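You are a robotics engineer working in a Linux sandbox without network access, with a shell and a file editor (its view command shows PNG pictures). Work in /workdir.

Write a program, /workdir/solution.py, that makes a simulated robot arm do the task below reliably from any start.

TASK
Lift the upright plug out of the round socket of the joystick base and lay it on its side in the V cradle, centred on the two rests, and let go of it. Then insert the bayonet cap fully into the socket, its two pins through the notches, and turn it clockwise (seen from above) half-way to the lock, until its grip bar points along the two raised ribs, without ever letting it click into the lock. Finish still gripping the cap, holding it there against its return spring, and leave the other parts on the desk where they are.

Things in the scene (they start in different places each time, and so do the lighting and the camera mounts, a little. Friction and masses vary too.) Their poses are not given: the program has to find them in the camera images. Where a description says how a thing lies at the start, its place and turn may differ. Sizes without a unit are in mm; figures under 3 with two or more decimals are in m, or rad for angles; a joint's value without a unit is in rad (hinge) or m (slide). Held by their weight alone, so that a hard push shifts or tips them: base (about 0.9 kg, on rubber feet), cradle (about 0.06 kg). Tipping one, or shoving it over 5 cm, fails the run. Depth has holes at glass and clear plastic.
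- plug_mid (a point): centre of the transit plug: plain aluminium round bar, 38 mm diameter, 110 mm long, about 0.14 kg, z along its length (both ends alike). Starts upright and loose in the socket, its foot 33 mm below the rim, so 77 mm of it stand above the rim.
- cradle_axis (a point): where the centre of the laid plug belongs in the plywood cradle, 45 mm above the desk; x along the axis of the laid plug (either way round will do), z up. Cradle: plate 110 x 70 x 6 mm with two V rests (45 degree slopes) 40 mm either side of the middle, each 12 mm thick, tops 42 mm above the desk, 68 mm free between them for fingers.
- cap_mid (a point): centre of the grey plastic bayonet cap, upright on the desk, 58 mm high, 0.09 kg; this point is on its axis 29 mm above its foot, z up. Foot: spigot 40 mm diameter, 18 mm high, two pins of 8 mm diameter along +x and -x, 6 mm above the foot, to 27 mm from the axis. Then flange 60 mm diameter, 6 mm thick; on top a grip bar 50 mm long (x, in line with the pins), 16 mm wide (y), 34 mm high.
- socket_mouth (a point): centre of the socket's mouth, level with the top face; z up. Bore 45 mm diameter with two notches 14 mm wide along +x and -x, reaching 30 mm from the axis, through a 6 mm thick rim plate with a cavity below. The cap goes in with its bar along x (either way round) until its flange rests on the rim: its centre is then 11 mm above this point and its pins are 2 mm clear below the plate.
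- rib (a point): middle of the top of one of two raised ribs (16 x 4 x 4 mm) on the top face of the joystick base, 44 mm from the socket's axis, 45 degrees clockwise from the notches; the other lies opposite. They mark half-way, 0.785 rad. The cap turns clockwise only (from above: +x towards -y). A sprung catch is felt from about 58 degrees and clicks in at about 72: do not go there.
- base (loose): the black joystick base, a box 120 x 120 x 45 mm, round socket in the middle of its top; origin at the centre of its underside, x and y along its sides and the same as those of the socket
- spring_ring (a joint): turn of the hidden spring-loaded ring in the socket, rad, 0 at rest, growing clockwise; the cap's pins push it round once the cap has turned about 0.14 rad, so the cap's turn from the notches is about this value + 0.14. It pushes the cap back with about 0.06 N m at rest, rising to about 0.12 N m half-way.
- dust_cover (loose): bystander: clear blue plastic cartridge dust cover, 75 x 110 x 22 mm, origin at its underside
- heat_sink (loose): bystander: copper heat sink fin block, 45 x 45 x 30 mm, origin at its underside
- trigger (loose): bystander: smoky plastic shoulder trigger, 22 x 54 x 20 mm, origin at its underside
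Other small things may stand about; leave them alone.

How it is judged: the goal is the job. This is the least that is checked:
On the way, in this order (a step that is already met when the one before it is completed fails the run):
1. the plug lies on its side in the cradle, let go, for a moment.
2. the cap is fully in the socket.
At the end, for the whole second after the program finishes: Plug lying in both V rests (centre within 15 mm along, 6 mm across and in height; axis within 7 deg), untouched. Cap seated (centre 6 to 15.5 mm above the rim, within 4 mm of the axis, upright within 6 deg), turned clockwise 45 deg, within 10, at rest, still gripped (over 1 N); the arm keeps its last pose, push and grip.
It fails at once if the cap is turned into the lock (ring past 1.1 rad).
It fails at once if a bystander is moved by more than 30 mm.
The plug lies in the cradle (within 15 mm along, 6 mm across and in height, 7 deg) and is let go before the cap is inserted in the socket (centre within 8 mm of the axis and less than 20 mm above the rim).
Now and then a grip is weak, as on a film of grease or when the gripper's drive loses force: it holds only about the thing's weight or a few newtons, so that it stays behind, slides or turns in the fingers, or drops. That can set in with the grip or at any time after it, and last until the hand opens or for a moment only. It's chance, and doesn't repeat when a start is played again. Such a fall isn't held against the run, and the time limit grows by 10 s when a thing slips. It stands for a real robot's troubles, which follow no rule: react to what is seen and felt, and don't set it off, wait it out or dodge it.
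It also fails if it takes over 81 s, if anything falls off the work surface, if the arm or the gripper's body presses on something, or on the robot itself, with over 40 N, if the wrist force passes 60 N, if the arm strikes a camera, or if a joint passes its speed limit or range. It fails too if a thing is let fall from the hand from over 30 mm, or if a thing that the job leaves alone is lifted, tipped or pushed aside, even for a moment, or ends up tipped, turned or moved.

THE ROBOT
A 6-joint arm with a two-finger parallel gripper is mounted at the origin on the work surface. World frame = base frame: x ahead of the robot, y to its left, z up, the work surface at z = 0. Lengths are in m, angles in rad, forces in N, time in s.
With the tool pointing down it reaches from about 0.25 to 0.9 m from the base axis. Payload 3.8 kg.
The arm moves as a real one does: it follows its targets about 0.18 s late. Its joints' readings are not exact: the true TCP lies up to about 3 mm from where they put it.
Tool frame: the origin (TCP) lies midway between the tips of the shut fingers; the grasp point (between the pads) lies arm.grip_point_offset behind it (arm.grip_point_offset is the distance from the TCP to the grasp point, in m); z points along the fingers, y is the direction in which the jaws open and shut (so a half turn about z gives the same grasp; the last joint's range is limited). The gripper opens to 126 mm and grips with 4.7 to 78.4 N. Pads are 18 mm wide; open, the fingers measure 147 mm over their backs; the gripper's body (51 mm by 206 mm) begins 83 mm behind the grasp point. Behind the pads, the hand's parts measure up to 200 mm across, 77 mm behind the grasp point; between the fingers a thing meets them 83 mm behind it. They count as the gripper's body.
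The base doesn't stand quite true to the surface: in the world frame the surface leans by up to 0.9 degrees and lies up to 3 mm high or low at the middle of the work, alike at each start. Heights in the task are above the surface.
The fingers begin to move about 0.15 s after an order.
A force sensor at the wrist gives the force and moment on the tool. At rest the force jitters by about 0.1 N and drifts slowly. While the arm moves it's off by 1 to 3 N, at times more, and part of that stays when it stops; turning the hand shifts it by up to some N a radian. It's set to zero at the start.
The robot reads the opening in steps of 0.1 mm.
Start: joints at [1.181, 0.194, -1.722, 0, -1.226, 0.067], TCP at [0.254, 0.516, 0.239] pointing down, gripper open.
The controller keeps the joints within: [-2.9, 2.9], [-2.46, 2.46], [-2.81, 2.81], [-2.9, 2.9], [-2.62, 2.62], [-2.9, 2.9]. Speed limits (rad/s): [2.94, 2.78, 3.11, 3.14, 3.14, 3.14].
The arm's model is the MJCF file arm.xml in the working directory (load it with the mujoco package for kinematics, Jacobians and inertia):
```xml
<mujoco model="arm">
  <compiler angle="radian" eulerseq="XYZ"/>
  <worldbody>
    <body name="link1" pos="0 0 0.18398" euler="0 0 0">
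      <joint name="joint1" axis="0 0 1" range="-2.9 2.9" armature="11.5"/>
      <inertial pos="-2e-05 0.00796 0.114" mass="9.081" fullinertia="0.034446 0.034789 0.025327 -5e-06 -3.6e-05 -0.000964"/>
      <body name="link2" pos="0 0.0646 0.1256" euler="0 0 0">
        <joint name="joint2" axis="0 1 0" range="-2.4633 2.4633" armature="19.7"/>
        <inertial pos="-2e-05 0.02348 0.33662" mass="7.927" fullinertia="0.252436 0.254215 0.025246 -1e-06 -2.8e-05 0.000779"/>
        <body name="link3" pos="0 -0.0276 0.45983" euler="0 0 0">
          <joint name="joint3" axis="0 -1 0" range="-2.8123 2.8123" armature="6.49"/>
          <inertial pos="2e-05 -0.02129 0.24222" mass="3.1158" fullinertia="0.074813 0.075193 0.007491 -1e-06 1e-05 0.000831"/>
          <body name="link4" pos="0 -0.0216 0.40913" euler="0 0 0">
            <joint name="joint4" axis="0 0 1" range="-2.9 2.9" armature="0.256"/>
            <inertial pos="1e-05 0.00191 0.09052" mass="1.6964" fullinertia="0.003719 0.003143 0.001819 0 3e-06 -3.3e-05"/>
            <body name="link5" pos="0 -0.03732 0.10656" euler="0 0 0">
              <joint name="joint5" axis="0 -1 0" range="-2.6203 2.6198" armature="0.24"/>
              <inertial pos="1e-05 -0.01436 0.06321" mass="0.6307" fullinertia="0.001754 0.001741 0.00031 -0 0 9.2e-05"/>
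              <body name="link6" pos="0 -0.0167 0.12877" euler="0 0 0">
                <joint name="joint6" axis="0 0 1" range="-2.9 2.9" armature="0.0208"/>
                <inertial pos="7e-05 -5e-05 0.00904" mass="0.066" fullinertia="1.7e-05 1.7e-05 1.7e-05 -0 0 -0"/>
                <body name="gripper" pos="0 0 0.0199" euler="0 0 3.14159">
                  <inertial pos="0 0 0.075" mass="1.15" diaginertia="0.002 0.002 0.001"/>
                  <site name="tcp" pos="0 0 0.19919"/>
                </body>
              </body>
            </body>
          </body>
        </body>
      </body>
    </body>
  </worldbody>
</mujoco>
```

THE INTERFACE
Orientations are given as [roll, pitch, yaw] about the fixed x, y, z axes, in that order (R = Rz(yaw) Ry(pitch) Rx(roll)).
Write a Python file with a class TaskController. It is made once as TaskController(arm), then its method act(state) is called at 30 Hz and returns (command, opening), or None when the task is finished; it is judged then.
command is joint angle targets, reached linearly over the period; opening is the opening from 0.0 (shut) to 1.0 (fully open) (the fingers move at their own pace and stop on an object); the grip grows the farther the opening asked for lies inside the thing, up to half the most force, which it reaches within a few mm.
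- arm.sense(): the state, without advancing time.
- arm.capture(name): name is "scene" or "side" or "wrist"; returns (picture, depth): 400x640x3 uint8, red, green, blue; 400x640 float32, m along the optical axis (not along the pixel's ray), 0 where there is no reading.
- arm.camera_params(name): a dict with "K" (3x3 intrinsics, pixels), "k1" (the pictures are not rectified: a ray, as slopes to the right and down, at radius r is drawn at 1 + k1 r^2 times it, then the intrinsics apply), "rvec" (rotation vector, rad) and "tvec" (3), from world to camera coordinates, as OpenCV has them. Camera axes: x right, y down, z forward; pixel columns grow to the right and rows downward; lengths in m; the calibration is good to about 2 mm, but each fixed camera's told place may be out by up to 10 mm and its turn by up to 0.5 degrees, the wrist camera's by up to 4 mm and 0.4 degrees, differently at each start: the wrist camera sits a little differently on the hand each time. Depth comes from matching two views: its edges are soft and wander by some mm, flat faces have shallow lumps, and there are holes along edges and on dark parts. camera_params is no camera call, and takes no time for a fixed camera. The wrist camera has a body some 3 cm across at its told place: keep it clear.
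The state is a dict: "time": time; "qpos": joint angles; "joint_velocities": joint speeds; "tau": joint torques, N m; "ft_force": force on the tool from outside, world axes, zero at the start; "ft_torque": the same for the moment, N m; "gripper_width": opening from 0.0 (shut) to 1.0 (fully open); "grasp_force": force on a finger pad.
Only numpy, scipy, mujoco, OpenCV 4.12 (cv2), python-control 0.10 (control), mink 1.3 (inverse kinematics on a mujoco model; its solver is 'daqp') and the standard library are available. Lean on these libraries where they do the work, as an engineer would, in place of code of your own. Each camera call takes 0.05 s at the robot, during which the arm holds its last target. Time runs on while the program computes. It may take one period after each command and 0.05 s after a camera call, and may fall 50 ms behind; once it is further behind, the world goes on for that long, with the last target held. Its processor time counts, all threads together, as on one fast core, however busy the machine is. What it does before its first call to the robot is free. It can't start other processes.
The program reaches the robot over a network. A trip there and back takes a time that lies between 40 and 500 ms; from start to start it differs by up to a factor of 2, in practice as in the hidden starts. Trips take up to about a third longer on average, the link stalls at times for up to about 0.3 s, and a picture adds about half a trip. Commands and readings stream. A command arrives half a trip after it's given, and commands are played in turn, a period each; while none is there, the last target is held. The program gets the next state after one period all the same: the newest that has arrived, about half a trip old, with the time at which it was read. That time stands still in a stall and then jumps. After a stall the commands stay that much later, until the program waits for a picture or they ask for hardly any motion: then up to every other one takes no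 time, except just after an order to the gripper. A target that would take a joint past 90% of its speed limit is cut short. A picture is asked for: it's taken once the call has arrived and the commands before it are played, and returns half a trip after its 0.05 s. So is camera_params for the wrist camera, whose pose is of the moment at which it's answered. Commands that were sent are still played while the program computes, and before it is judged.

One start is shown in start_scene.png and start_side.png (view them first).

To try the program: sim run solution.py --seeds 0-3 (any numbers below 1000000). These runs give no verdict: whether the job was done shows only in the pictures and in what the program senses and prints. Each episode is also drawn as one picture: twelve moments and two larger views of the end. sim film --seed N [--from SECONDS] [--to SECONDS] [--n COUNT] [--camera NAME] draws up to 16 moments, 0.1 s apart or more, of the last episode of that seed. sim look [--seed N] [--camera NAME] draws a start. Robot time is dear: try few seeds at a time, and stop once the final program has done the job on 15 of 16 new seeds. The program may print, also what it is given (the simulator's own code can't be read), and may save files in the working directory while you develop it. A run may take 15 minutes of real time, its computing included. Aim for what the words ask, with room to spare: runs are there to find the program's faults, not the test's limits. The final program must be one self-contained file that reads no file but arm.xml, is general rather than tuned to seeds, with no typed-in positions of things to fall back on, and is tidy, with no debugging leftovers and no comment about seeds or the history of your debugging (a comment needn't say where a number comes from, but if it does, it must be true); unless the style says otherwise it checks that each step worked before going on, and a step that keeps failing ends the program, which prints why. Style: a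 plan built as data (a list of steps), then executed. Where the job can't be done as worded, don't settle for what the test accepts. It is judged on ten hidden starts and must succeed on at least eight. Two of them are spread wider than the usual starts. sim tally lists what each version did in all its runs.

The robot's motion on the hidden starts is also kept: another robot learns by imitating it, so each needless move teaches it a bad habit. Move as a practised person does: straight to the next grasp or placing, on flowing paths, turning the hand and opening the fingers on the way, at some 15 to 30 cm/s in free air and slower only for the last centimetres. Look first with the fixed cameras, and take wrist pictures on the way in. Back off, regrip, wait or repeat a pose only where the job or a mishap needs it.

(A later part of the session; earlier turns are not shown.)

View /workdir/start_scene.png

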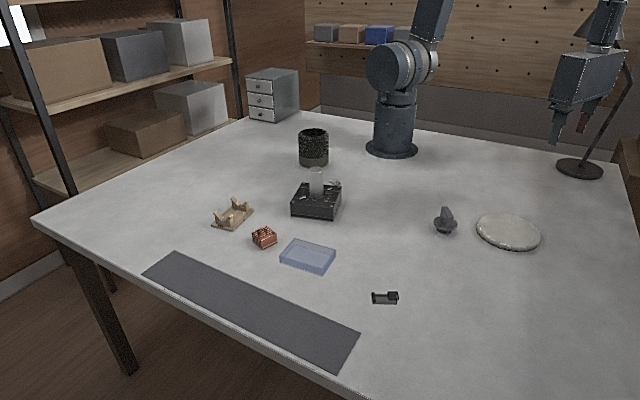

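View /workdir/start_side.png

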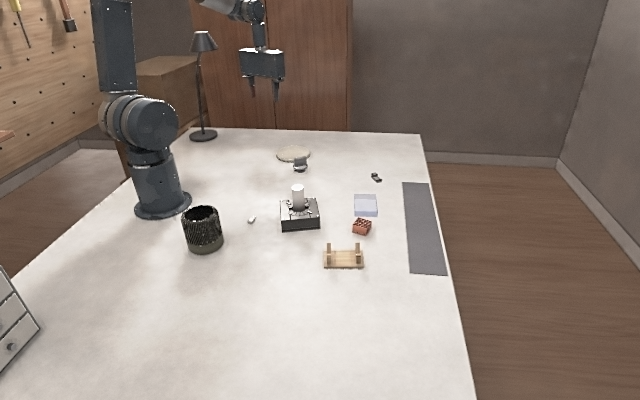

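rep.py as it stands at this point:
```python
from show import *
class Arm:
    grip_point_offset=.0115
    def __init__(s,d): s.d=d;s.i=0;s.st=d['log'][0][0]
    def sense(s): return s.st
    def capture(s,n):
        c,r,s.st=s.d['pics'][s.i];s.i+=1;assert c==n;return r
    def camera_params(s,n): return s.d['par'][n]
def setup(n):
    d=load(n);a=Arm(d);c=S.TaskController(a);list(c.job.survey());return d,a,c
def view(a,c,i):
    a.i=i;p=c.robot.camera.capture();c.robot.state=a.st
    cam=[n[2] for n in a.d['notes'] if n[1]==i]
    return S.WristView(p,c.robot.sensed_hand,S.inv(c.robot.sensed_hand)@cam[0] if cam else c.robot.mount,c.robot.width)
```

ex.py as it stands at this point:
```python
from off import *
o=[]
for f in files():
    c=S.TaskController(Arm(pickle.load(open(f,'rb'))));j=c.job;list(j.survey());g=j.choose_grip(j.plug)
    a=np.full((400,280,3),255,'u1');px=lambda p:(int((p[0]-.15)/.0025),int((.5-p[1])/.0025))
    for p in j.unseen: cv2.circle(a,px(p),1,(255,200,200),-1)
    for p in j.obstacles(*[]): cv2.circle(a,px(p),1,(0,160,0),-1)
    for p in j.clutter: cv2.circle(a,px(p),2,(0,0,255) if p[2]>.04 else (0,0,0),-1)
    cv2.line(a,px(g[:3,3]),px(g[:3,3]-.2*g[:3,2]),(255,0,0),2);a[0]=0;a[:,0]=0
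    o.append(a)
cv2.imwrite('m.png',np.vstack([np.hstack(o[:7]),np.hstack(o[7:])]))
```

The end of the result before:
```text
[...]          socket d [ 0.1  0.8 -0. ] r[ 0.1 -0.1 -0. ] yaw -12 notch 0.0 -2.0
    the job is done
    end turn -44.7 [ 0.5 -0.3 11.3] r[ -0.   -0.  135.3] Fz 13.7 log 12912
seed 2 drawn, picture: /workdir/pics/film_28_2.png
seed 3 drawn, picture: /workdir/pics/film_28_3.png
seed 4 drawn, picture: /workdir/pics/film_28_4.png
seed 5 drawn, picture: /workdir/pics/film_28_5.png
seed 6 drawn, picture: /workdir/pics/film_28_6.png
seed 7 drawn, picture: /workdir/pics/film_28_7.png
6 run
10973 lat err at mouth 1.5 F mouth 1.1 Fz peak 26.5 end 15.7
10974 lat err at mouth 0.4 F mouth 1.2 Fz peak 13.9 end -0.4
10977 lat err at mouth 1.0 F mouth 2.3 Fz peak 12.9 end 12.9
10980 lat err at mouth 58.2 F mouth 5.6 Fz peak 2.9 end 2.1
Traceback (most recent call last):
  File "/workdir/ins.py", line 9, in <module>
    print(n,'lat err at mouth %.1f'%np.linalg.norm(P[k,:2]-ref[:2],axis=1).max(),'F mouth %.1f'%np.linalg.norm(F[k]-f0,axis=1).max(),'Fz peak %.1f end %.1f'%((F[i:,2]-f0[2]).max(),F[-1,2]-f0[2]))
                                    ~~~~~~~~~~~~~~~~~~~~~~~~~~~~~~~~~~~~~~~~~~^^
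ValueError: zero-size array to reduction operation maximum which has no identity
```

```bash
cd /workdir; python show.py 10977; cp m.png m1.png; python show.py 10980; cp m.png m2.png; python show.py 12571; cp m.png m3.png; python show.py 10974;  python -c "
import cv2,numpy as np
a=[cv2.imread(f) for f in ('m1.png','m2.png','m3.png','m.png')]
cv2.imwrite('m.png',cv2.resize(np.vstack([a[0][:1120],a[1][:1680],a[2][:560],a[3][560:1120]]),None,fx=.55,fy=.55,interpolation=cv2.INTER_AREA))"; python show.py 10977 5 9 3; python show.py 10973 19 21.5 2
```

View /workdir/m.png

```text
5.10 [668.5 -10.8  60.2] [668.7  -6.2  64.8] o 26.0 w 64.0 g 0.0 [ 6.3  7.1 -4.2] [ 0.99 -0.29  0.03]
5.20 [668.5 -10.8  60.2] [668.7  -8.9  62.2] o 26.0 w 64.0 g 0.0 [ 6.3  6.3 -3.8] [ 0.98 -0.29  0.03]
5.30 [668.5 -10.8  60.2] [668.9  -9.9  61.2] o 26.0 w 64.0 g 0.0 [ 6.3  6.5 -3.2] [ 0.97 -0.28  0.03]
5.40 [668.5 -10.8  60.2] [668.9 -10.2  60.8] o 26.0 w 51.7 g 0.0 [ 6.2  6.6 -3.3] [ 0.97 -0.28  0.04]
5.49 [668.5 -10.8  60.2] [668.9 -10.3  60.6] o 26.0 w 37.3 g 39.2 [ 6.7  6.6 -2. ] [ 0.83 -0.38  0.1 ]
5.60 [668.5 -10.8  61.7] [668.9 -10.3  60.6] o 26.0 w 37.3 g 39.2 [ 6.7  7.6 -1.1] [ 0.79 -0.34  0.08]
5.70 [668.6 -10.8  68.2] [668.9 -10.4  60.6] o 26.0 w 37.3 g 39.2 [ 6.3  7.3 -0.8] [ 0.78 -0.26  0.01]
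5.80 [668.7 -10.8  81.7] [668.8 -10.5  60.6] o 26.0 w 37.3 g 39.2 [ 6.3  7.3 -1.1] [ 0.8  -0.26  0.02]
5.90 [668.8 -10.8 102.1] [668.8 -10.6  60.6] o 26.0 w 37.3 g 39.2 [ 6.5  7.6 -0.7] [ 0.8  -0.28  0.03]
6.00 [668.1 -10.2 125.4] [668.7 -10.8  60.6] o 26.0 w 37.3 g 39.2 [7.4 8.6 0.6] [ 0.72 -0.43  0.17]
6.10 [664.3  -7.6 141.7] [668.9 -10.7  61.5] o 26.0 w 37.3 g 39.2 [ 6.8  8.  -6.9] [ 1.5  -0.38  0.08]
6.20 [656.7  -2.1 146.3] [668.4 -11.6  72.6] o 26.0 w 37.3 g 39.2 [ 6.7 11.5 -6.1] [ 2.12 -0.37 -0.01]
6.30 [647.1   5.  144.6] [668.2 -12.6  93.5] o 26.0 w 37.3 g 39.2 [ 5.5  5.5 -4.3] [ 1.09 -0.32  0.06]
6.40 [637.2  12.3 142.1] [667.4 -11.6 115.9] o 26.0 w 37.3 g 39.2 [ 7.1  5.6 -4.1] [ 1.1  -0.3   0.03]
6.50 [627.2  19.6 139.7] [667.1  -8.1 134.6] o 26.0 w 37.3 g 39.2 [ 6.6  7.6 -4.1] [ 1.03 -0.37  0.1 ]
6.60 [617.2  27.  137.3] [660.   -4.1 145.1] o 26.0 w 37.3 g 39.2 [ 5.5  6.8 -3.1] [ 0.95 -0.26 -0.01]
6.70 [607.1  34.3 135. ] [650.3   1.7 147. ] o 26.0 w 37.3 g 39.2 [ 6.   6.1 -4.7] [ 1.03 -0.32  0.01]
6.80 [597.   41.7 132.7] [640.1   8.1 145.8] o 26.0 w 37.7 g 7.6 [ 4.1  8.4 -5. ] [ 0.96 -0.3  -0.01]
6.90 [586.9  49.  130.5] [630.   15.  143.8] o 26.0 w 37.3 g 39.2 [ 5.7  8.  -3.6] [ 0.95 -0.3  -0.04]
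7.00 [576.7  56.3 128.3] [620.   22.2 141.6] o 26.0 w 37.3 g 39.2 [ 5.2  6.8 -3.4] [ 0.9  -0.28 -0.05]
7.10 [566.5  63.6 126.2] [610.1  29.5 139.3] o 26.0 w 37.3 g 39.2 [ 2.9  6.7 -4.1] [ 0.84 -0.31 -0.08]
7.20 [556.2  70.8 124.2] [601.6  37.5 136.1] o 26.0 w 37.3 g 39.2 [ 2.7  6.7 -3.2] [ 0.76 -0.34 -0.07]
7.30 [545.9  78.1 122.2] [590.2  44.2 132.3] o 26.0 w 37.3 g 39.2 [ 5.1  6.7 -1.6] [ 0.72 -0.37 -0.09]
7.40 [535.6  85.2 120.3] [577.8  50.7 129.4] o 26.0 w 37.3 g 39.2 [ 2.1  6.6 -2.8] [ 0.67 -0.38 -0.12]
7.50 [525.3  92.3 118.4] [568.4  58.2 130.2] o 26.0 w 37.3 g 39.2 [ 1.4  6.3 -1.1] [ 0.61 -0.42 -0.11]
7.60 [515.1  99.4 116.6] [559.4  65.7 130.3] o 26.0 w 37.3 g 39.2 [2.6 7.3 0.2] [ 0.55 -0.47 -0.1 ]
7.70 [504.8 106.3 114.8] [549.3  73.  128.4] o 26.0 w 37.3 g 39.2 [ 3.5  6.8 -0.7] [ 0.52 -0.51 -0.12]
7.80 [495.  113.  113.2] [538.9  80.  126.1] o 26.0 w 37.3 g 39.2 [ 3.3  5.5 -1.8] [ 0.46 -0.56 -0.09]
7.89 [487.7 117.8 112.1] [529.5  86.6 124.3] o 26.0 w 37.3 g 39.2 [ 3.3  6.5 -0.7] [ 0.45 -0.59 -0.1 ]
8.00 [484.6 119.9 111.7] [518.7  93.3 122.2] o 26.0 w 37.3 g 39.2 [ 1.1  7.6 -0.2] [ 0.42 -0.64 -0.11]
8.10 [484.1 120.3 111.6] [509.   98.3 120.4] o 26.0 w 37.3 g 39.2 [ 1.4  3.2 -1.1] [ 0.35 -0.69 -0.08]
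8.19 [484.1 120.3 111.6] [500.6 103.3 118.6] o 26.0 w 37.3 g 39.2 [1.7 2.7 0.1] [ 0.36 -0.73 -0.08]
8.30 [484.1 120.3 111.6] [492.5 109.  116.6] o 26.0 w 37.3 g 39.2 [2.  5.7 1.1] [ 0.37 -0.75 -0.09]
8.70 [484.1 120.2 111.6] [484.8 118.2 113.4] o 26.0 w 37.3 g 39.2 [2.3 3.9 0.4] [ 0.33 -0.81 -0.06]
8.80 [484.2 119.6 111.5] [484.4 119.2 112.5] o 26.0 w 37.3 g 39.2 [2.4 3.9 0.8] [ 0.34 -0.8  -0.06]
8.90 [484.5 117.6 111.3] [484.1 119.7 112. ] o 26.0 w 37.3 g 39.2 [2.2 3.9 0.7] [ 0.33 -0.81 -0.05]
19.15 [500.1   4.4  60.7] [500.1   5.2  70.2] o 4.0 w 16.1 g 37.5 [-2.4 -1.1 -1. ] [ 0.01 -0.02 -0.02]
19.23 [500.1   4.4  59.3] [499.9   5.1  69.1] o 4.0 w 16.1 g 37.5 [-2.5 -1.1 -0.9] [ 0.01 -0.02 -0.03]
19.28 [500.1   4.4  58.3] [499.9   5.1  68.6] o 4.0 w 16.1 g 37.5 [-2.7 -0.9 -1. ] [ 0.01 -0.01 -0.03]
19.36 [500.1   4.4  57.7] [500.2   5.1  67.9] o 4.0 w 16.1 g 37.5 [-2.4 -1.  -1.2] [ 0.02 -0.02 -0.02]
19.42 [500.1   4.4  57.4] [500.4   5.1  66.9] o 4.0 w 16.1 g 37.5 [-2.4 -1.2 -1.4] [ 0.02 -0.03 -0.02]
19.49 [500.1   4.4  57.1] [500.4   5.1  65. ] o 4.0 w 16.1 g 37.5 [-2.3 -1.2 -1.5] [ 0.02 -0.01 -0.03]
19.56 [500.1   4.4  56.8] [500.2   5.1  63. ] o 4.0 w 16.1 g 37.5 [-2.4 -1.  -1.5] [ 0.02 -0.03 -0.03]
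19.62 [500.1   4.4  56.6] [500.    5.1  61.2] o 4.0 w 16.1 g 37.5 [-2.8 -1.6 -1.6] [ 0.01 -0.02 -0.03]
19.69 [500.1   4.4  56.3] [499.8   5.   59.7] o 4.0 w 16.1 g 37.5 [-2.8 -2.3 -0.9] [-0.13 -0.03 -0.02]
19.75 [500.1   4.4  56. ] [499.9   5.   58.8] o 4.0 w 16.1 g 37.5 [-2.7 -2.6 -0.2] [-0.3  -0.02 -0.02]
19.82 [500.1   4.4  55.8] [499.9   4.7  58.1] o 4.0 w 16.1 g 37.5 [-2.4 -2.3 -0.1] [-0.22 -0.   -0.02]
19.88 [500.1   4.4  55.5] [500.    4.5  57.7] o 4.0 w 16.1 g 37.5 [-3.3 -0.6  0.1] [ 0.12  0.06 -0.02]
19.94 [500.    4.3  58. ] [500.    4.3  57.5] o 4.0 w 16.1 g 37.4 [-3.7  0.1  4.2] [ 0.3   0.27 -0.01]
20.02 [500.    4.3  58. ] [500.1   4.3  57.4] o 4.0 w 16.1 g 37.4 [-5.3  0.6  9.8] [ 0.51  0.59 -0.01]
20.09 [500.    4.3  58. ] [500.1   4.3  57.4] o 4.0 w 16.1 g 37.4 [-6.4  0.7 14.4] [ 0.51  0.84 -0.01]
20.16 [500.    4.3  58. ] [500.1   4.3  57.4] o 4.0 w 16.1 g 37.4 [-7.2  0.7 18.5] [ 0.53  1.04 -0.02]
20.23 [500.    4.3  58. ] [500.1   4.3  57.3] o 4.0 w 16.1 g 37.4 [-8.1  1.2 22.7] [ 0.54  1.24 -0.03]
20.29 [500.    4.2  58. ] [500.1   4.3  57.3] o 4.0 w 16.1 g 37.5 [-9.   0.8 26.1] [ 0.55  1.38 -0.02]
20.36 [500.    4.2  58. ] [500.1   4.3  57.3] o 4.0 w 16.1 g 37.5 [-9.   1.  26.2] [ 0.55  1.37 -0.02]
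20.43 [499.9   4.1  58. ] [500.2   4.3  57.3] o 4.0 w 16.1 g 38.1 [-6.7 -1.2 22.7] [-0.02  0.68 -0.23]
20.48 [499.9   4.1  58. ] [500.3   4.3  57.3] o 4.0 w 16.0 g 38.0 [-3.6 -1.6 20.9] [-0.12  0.3  -0.03]
20.55 [499.9   4.   58. ] [500.3   4.2  57.3] o 4.0 w 15.8 g 38.4 [-1.  -0.7 17. ] [ 0.16 -0.27 -0.01]
20.62 [499.8   4.   58. ] [500.3   4.2  57.4] o 4.0 w 15.8 g 38.3 [-2.2  0.8 17.2] [ 0.37 -0.17  0.15]
20.68 [499.8   3.9  58. ] [500.3   4.2  57.3] o 4.0 w 15.8 g 38.3 [-1.7  1.6 17.6] [ 0.48 -0.18  0.15]
20.76 [499.8   3.9  58. ] [500.3   4.2  57.3] o 4.0 w 15.8 g 38.3 [-1.6  2.6 17.9] [ 0.7  -0.23  0.16]
20.82 [499.7   3.9  58. ] [500.4   4.2  57.4] o 4.0 w 15.8 g 38.3 [-2.1  3.2 17.5] [ 0.9  -0.3   0.23]
20.88 [499.7   3.8  58. ] [500.4   4.2  57.3] o 4.0 w 15.8 g 38.3 [-1.3  3.6 17. ] [ 1.17 -0.41  0.22]
20.95 [499.6   3.8  58. ] [500.4   4.3  57.4] o 4.0 w 15.8 g 38.3 [-0.3  5.  16.3] [ 1.42 -0.52  0.22]
21.01 [499.6   3.8  58. ] [500.4   4.3  57.4] o 4.0 w 15.8 g 38.3 [ 0.6  7.2 16.4] [ 1.65 -0.62  0.23]
21.09 [499.6   3.7  58. ] [500.5   4.3  57.3] o 4.0 w 15.8 g 38.3 [-1.1  8.2 16.7] [ 1.9  -0.38  0.23]
21.15 [499.5   3.7  58. ] [500.6   4.3  57.4] o 4.0 w 15.8 g 38.3 [-1.8  8.  16.3] [ 2.07 -0.48  0.23]
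21.22 [499.5   3.7  58. ] [500.7   4.3  57.4] o 4.0 w 15.8 g 38.3 [-1.9 10.5 16.2] [ 2.22 -0.56  0.24]
21.29 [499.5   3.7  58. ] [500.8   4.3  57.4] o 4.0 w 15.8 g 38.3 [-0.3 10.7 15.6] [ 2.35 -0.63  0.23]
21.36 [499.4   3.7  58. ] [500.9   4.4  57.4] o 4.0 w 15.8 g 38.3 [-0.6 10.8 15.8] [ 2.41 -0.71  0.24]
21.42 [499.4   3.6  58. ] [500.9   4.4  57.4] o 4.0 w 15.8 g 38.6 [-1.9 11.6 16.4] [ 2.5  -0.35  0.2 ]
21.49 [499.4   3.6  58. ] [500.9   4.3  57.4] o 4.0 w 15.8 g 38.6 [-0.3  8.5 15.6] [ 2.13 -0.66  0.26]
```

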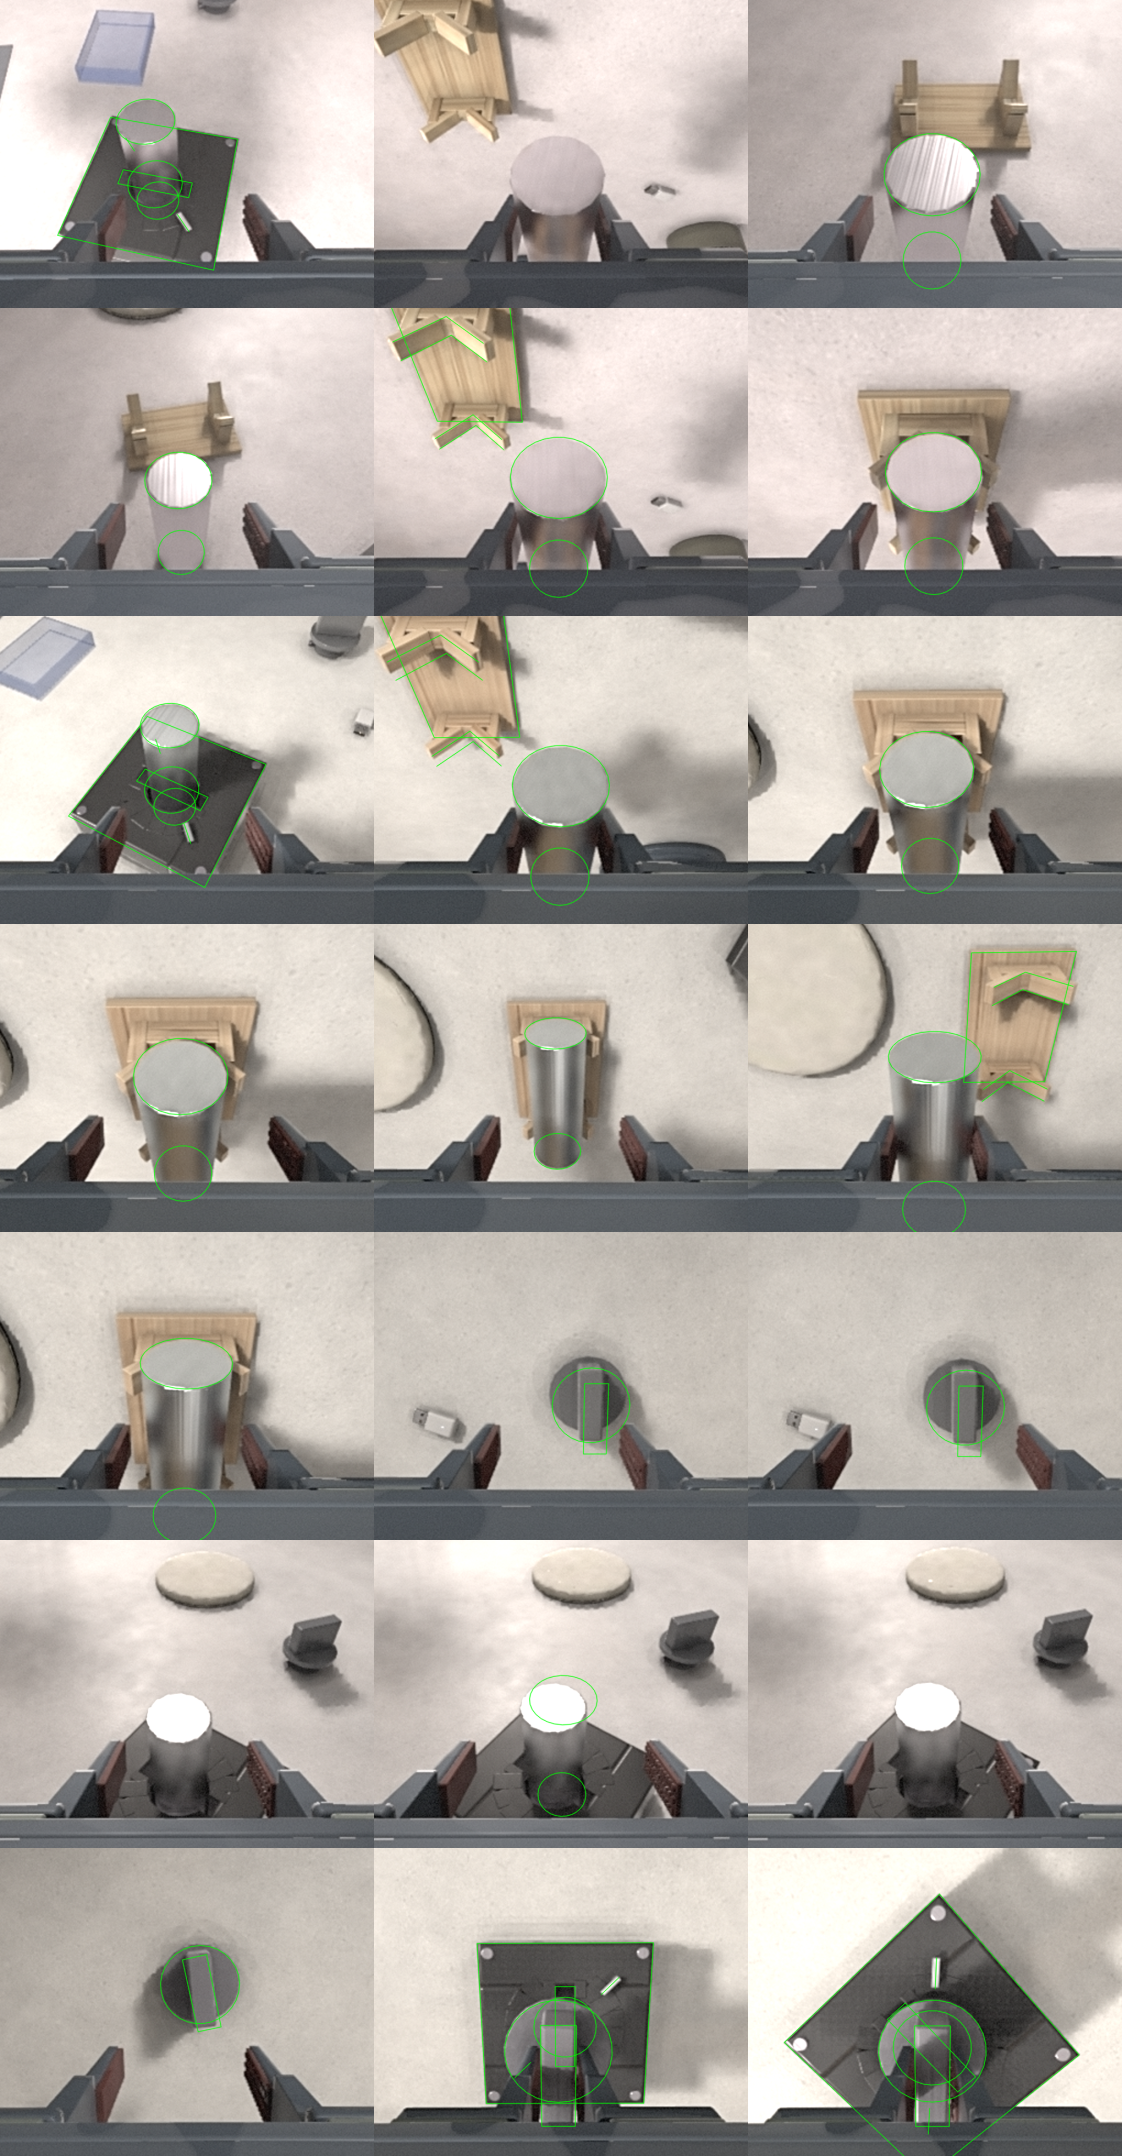

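```bash
cd /workdir; cat > ex.py <<'E'
from rep import *
def note(d,name,i,k=0): return [n for n in d['notes'] if n[0]==name and n[1]==i][k][3]
def rpt(shape,f,p):
  L=S.to_local(f,p);e=shape(L);print(len(p),f[:3,3],np.histogram(e*1000,[-19,-4,-2,-1,0,1,2,4,8,100])[0]);print((S.thin(L[abs(e)>.002],8)*1000).round(0).tolist())
d,a,c=setup(10980);j=c.job
print([(n[0],n[1]) for n in d['notes']])
for t,i in((j.cradle,3),(j.cap,9)):
  v=view(a,c,i);t.pose=note(d,t.name,i);j.plug.pose=note(d,'plug',i if i==3 else 8)
  p=j.unexplained(t,S.around(v.points,t.pose[:3,3],S.norm(t.size)+.015),.008)
  print(t.name,t.pose[:3,3])
  for z in(-.012,-.008,-.002,.005):
    f=S.fit(t.shape,S.shift(z=z)@t.pose,p,gates=(.025,),count=150);rpt(t.shape,f,p)
d,a,c=setup(10977);j=c.job;v=view(a,c,2);v=view(a,c,3);c.robot.mount=S.inv(fk(d['pics'][2][2]['qpos'])and c.robot.kinematics.hand(d['pics'][2][2]['qpos']))@d['notes'][0][2]
v=view(a,c,3);p=S.to_local(v.hand,v.points);p=p[(S.norm(p,axis=1)<.11)&(abs(p[:,1])<.021)];print(len(p));print((S.thin(p,30)*1000).round().tolist())
E
python ex.py;  python show.py 10974 20.3 23 3
```

```text
[('base', 2), ('plug', 2), ('plug', 2), ('plug', 3), ('cradle', 3), ('cradle', 3), ('plug', 4), ('plug', 4), ('plug', 5), ('plug', 8), ('plug', 8), ('plug', 9), ('cradle', 9), ('cradle', 9), ('plug', 10), ('plug', 10), ('cap', 11), ('cap', 11), ('cap', 12), ('cap', 15), ('cap', 15), ('cap', 16), ('cap', 19), ('cap', 19), ('cap', 20), ('cap', 23), ('cap', 23)]
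cradle [0.3621 0.274  0.045 ]
3066 [0.3687 0.2781 0.0432] [  0 370 564 925 731 216 110  42   0]
[[46.0, 22.0, -29.0], [25.0, -22.0, -41.0], [16.0, 18.0, -43.0], [8.0, -28.0, -43.0], [1.0, 23.0, -43.0], [-51.0, -25.0, -47.0], [30.0, -46.0, 103.0], [43.0, -48.0, 120.0]]
3066 [0.3654 0.2786 0.0388] [   0    0   79 1446 1257   72   67   37    0]
[[44.0, 26.0, -36.0], [46.0, -21.0, -26.0], [43.0, -23.0, -23.0], [-35.0, 19.0, -24.0], [43.0, -46.0, 104.0], [46.0, -49.0, 107.0], [49.0, -49.0, 111.0], [58.0, -49.0, 120.0]]
3066 [0.366  0.2744 0.0449] [   0  111  243 1197 1080  165  109   53    5]
[[55.0, 38.0, -47.0], [43.0, -20.0, -38.0], [38.0, -20.0, -36.0], [-14.0, 40.0, -47.0], [-35.0, 23.0, -28.0], [-41.0, -21.0, -11.0], [47.0, -42.0, 104.0], [57.0, -44.0, 114.0]]
3066 [0.3659 0.2745 0.0449] [   0  120  269 1157 1086  172  104   50    4]
[[55.0, 38.0, -47.0], [42.0, -20.0, -37.0], [47.0, 24.0, -21.0], [-11.0, 38.0, -46.0], [-35.0, 23.0, -28.0], [-41.0, -21.0, -11.0], [47.0, -42.0, 104.0], [57.0, -45.0, 114.0]]
20.37 [509.5 -73.9  58.1] [509.4 -74.   61.5] o 4.0 w 15.7 g 39.0 [-0.2 -1.6 -1.4] [-0.03  0.02 -0.01]
20.48 [509.5 -73.9  57.7] [509.6 -74.   59.7] o 4.0 w 15.7 g 39.0 [ 0.9 -3.1 -0.8] [-0.35 -0.1  -0.01]
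20.57 [509.5 -73.9  57.3] [509.8 -74.   59. ] o 4.0 w 15.7 g 39.0 [ 1.1 -3.4 -0. ] [-0.39 -0.13 -0.01]
20.68 [509.8 -74.   59.4] [509.9 -74.   58.8] o 4.0 w 15.7 g 39.0 [ 0.  -2.3  7.9] [-0.22  0.25 -0.04]
20.77 [509.8 -73.9  59.4] [510.  -74.   58.7] o 4.0 w 15.7 g 39.0 [-1.  -2.  12.8] [-0.13  0.5  -0.03]
20.88 [509.9 -73.9  59.4] [510.  -74.   58.7] o 4.0 w 15.7 g 39.0 [-0.7 -1.8 12.9] [-0.14  0.51 -0.04]
20.98 [509.9 -73.8  59.4] [510.1 -74.   58.7] o 4.0 w 15.7 g 39.0 [-0.  -2.8 12.2] [-0.41  0.35  0.05]
21.07 [509.9 -73.7  59.4] [510.1 -74.   58.7] o 4.0 w 15.7 g 39.0 [ 0.5 -2.9 11.9] [-0.39  0.13  0.06]
21.18 [509.9 -73.5  59.4] [510.1 -74.2  58.7] o 4.0 w 15.7 g 38.9 [ 1.2  0.3 11.2] [0.37 0.18 0.06]
21.27 [509.9 -73.4  59.3] [510.1 -74.2  58.7] o 4.0 w 15.7 g 38.9 [ 0.6  2.6 11.6] [0.91 0.21 0.12]
21.37 [509.9 -73.3  59.3] [510.1 -74.3  58.8] o 4.0 w 15.7 g 38.9 [ 0.4  5.4 11.9] [1.52 0.18 0.16]
21.48 [510.  -73.2  59.3] [510.1 -74.7  58.8] o 4.0 w 15.7 g 38.9 [ 0.8  4.6 10.1] [1.21 0.16 0.16]
21.57 [510.  -73.1  59.3] [510.1 -75.   58.8] o 4.0 w 15.7 g 38.9 [-0.4  3.1  7.6] [1.1  0.17 0.15]
21.68 [510.1 -73.   59.3] [510.  -75.3  58.8] o 4.0 w 15.7 g 38.9 [-0.4  2.   6. ] [0.98 0.15 0.16]
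21.77 [510.2 -72.9  59.3] [510.  -75.7  58.9] o 4.0 w 15.7 g 38.9 [0.4 2.1 3.8] [0.87 0.12 0.15]
21.88 [510.2 -72.9  59.3] [510.  -76.   58.9] o 4.0 w 15.7 g 38.9 [0.7 0.9 2.2] [0.78 0.14 0.15]
21.98 [510.2 -72.8  59.3] [510.  -76.3  58.9] o 4.0 w 15.7 g 38.9 [-0.6  0.6  0.3] [0.69 0.13 0.14]
22.07 [510.2 -72.8  59.3] [510.  -76.6  58.9] o 4.0 w 15.7 g 38.9 [ 0.1  0.4 -1.1] [0.61 0.09 0.14]
22.18 [510.2 -72.8  59.3] [510.1 -76.7  59. ] o 4.0 w 15.7 g 38.9 [-0.5 -1.3 -0.8] [0.45 0.09 0.13]
22.27 [510.2 -72.8  59.3] [510.1 -76.6  59. ] o 4.0 w 15.7 g 38.9 [-1.1 -2.  -1.4] [0.17 0.19 0.12]
Traceback (most recent call last):
  File "/workdir/ex.py", line 8, in <module>
    v=view(a,c,i);t.pose=note(d,t.name,i);j.plug.pose=note(d,'plug',i if i==3 else 8)
                         ~~~~^^^^^^^^^^^^
  File "/workdir/ex.py", line 2, in note
    def note(d,name,i,k=0): return [n for n in d['notes'] if n[0]==name and n[1]==i][k][3]
                                   ~~~~~~~~~~~~~~~~~~~~~~~~~~~~~~~~~~~~~~~~~~~~~~~~~^^^
IndexError: list index out of range
```

```bash
cd /workdir; sed -i 's/(j.cap,9)/(j.cap,11)/; s/for t,i in((j.cradle,3),/for t,i in(/; s/(j.cap,11)):/(j.cap,11),):/' ex.py; cat >> ex.py <<'E'
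held=S.pose((0,0,0),(0,np.radians(133),0))@S.shift(z=-.006)
f=S.fit(S.plug_shape,held,p,gates=(.03,.004));rpt(S.plug_shape,f,p);print(S.inv(held)@f,S.agreement(S.plug_shape,f,p))
im,dep=d['pics'][3][1];cv2.imwrite('m.png',cv2.resize(np.hstack([im[100:320,220:420],cv2.applyColorMap(np.clip((dep-.1)*1500,0,255).astype('u1'),cv2.COLORMAP_TURBO)[100:320,220:420]]),None,fx=3,fy=3))
E
python ex.py
```

View /workdir/m.png

```text
[('base', 2), ('plug', 2), ('plug', 2), ('plug', 3), ('cradle', 3), ('cradle', 3), ('plug', 4), ('plug', 4), ('plug', 5), ('plug', 8), ('plug', 8), ('plug', 9), ('cradle', 9), ('cradle', 9), ('plug', 10), ('plug', 10), ('cap', 11), ('cap', 11), ('cap', 12), ('cap', 15), ('cap', 15), ('cap', 16), ('cap', 19), ('cap', 19), ('cap', 20), ('cap', 23), ('cap', 23)]
cap [ 0.393  -0.1854  0.029 ]
994 [ 0.3986 -0.1818  0.0299] [  9 179 167 190 146  50  50   1   3]
[[30.0, -0.0, -28.0], [17.0, -1.0, 27.0], [7.0, 4.0, 26.0], [-3.0, 3.0, 27.0], [18.0, 73.0, 123.0], [18.0, 77.0, 131.0], [18.0, 78.0, 139.0], [17.0, 6.0, 158.0]]
994 [ 0.401  -0.1792  0.0276] [  0   8  40 384 342  16   2   1   2]
[[24.0, 15.0, -25.0], [10.0, -22.0, 133.0], [10.0, 55.0, 140.0], [10.0, -18.0, 142.0], [10.0, -17.0, 145.0], [11.0, 55.0, 151.0], [11.0, 54.0, 154.0], [11.0, -17.0, 160.0]]
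994 [ 0.4014 -0.1824  0.0276] [  0  13  35 386 335  21   2   0   3]
[[25.0, 17.0, -25.0], [9.0, -15.0, 133.0], [9.0, -19.0, 137.0], [12.0, 58.0, 144.0], [12.0, 57.0, 147.0], [12.0, 59.0, 151.0], [12.0, 57.0, 154.0], [10.0, -14.0, 160.0]]
994 [ 0.3991 -0.185   0.0326] [112  95 172 241  71  38  60   3  10]
[[30.0, 6.0, -30.0], [18.0, 4.0, 24.0], [8.0, 1.0, 24.0], [-12.0, -19.0, -9.0], [-18.0, 3.0, 24.0], [16.0, -10.0, 136.0], [16.0, -13.0, 143.0], [17.0, -9.0, 155.0]]
1687
[[45.0, -5.0, -19.0], [43.0, 1.0, -23.0], [42.0, 9.0, -24.0], [40.0, 8.0, -26.0], [39.0, 3.0, -27.0], [37.0, -7.0, -29.0], [37.0, 14.0, -30.0], [35.0, -3.0, -31.0], [34.0, 14.0, -31.0], [33.0, -6.0, -34.0], [32.0, 9.0, -34.0], [31.0, -11.0, -36.0], [30.0, 5.0, -37.0], [29.0, -16.0, -38.0], [28.0, -0.0, -39.0], [27.0, -15.0, -40.0], [26.0, 3.0, -40.0], [25.0, -9.0, -42.0], [24.0, 10.0, -43.0], [23.0, 3.0, -44.0], [22.0, -1.0, -45.0], [20.0, -2.0, -44.0], [17.0, -1.0, -42.0], [14.0, -1.0, -39.0], [10.0, 3.0, -34.0], [5.0, 7.0, -27.0], [-4.0, -13.0, -16.0], [-3.0, -5.0, -22.0], [-8.0, 7.0, -17.0], [-20.0, 12.0, -1.0]]
1687 [-0.0057 -0.0004  0.0058] [  0   0   5 844 838   0   0   0   0]
[]
[[ 1.      0.      0.0086 -0.0004]
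 [ 0.      1.     -0.0059 -0.0004]
 [-0.0086  0.0059  0.9999 -0.0021]
 [ 0.      0.      0.      1.    ]] 1.0
```

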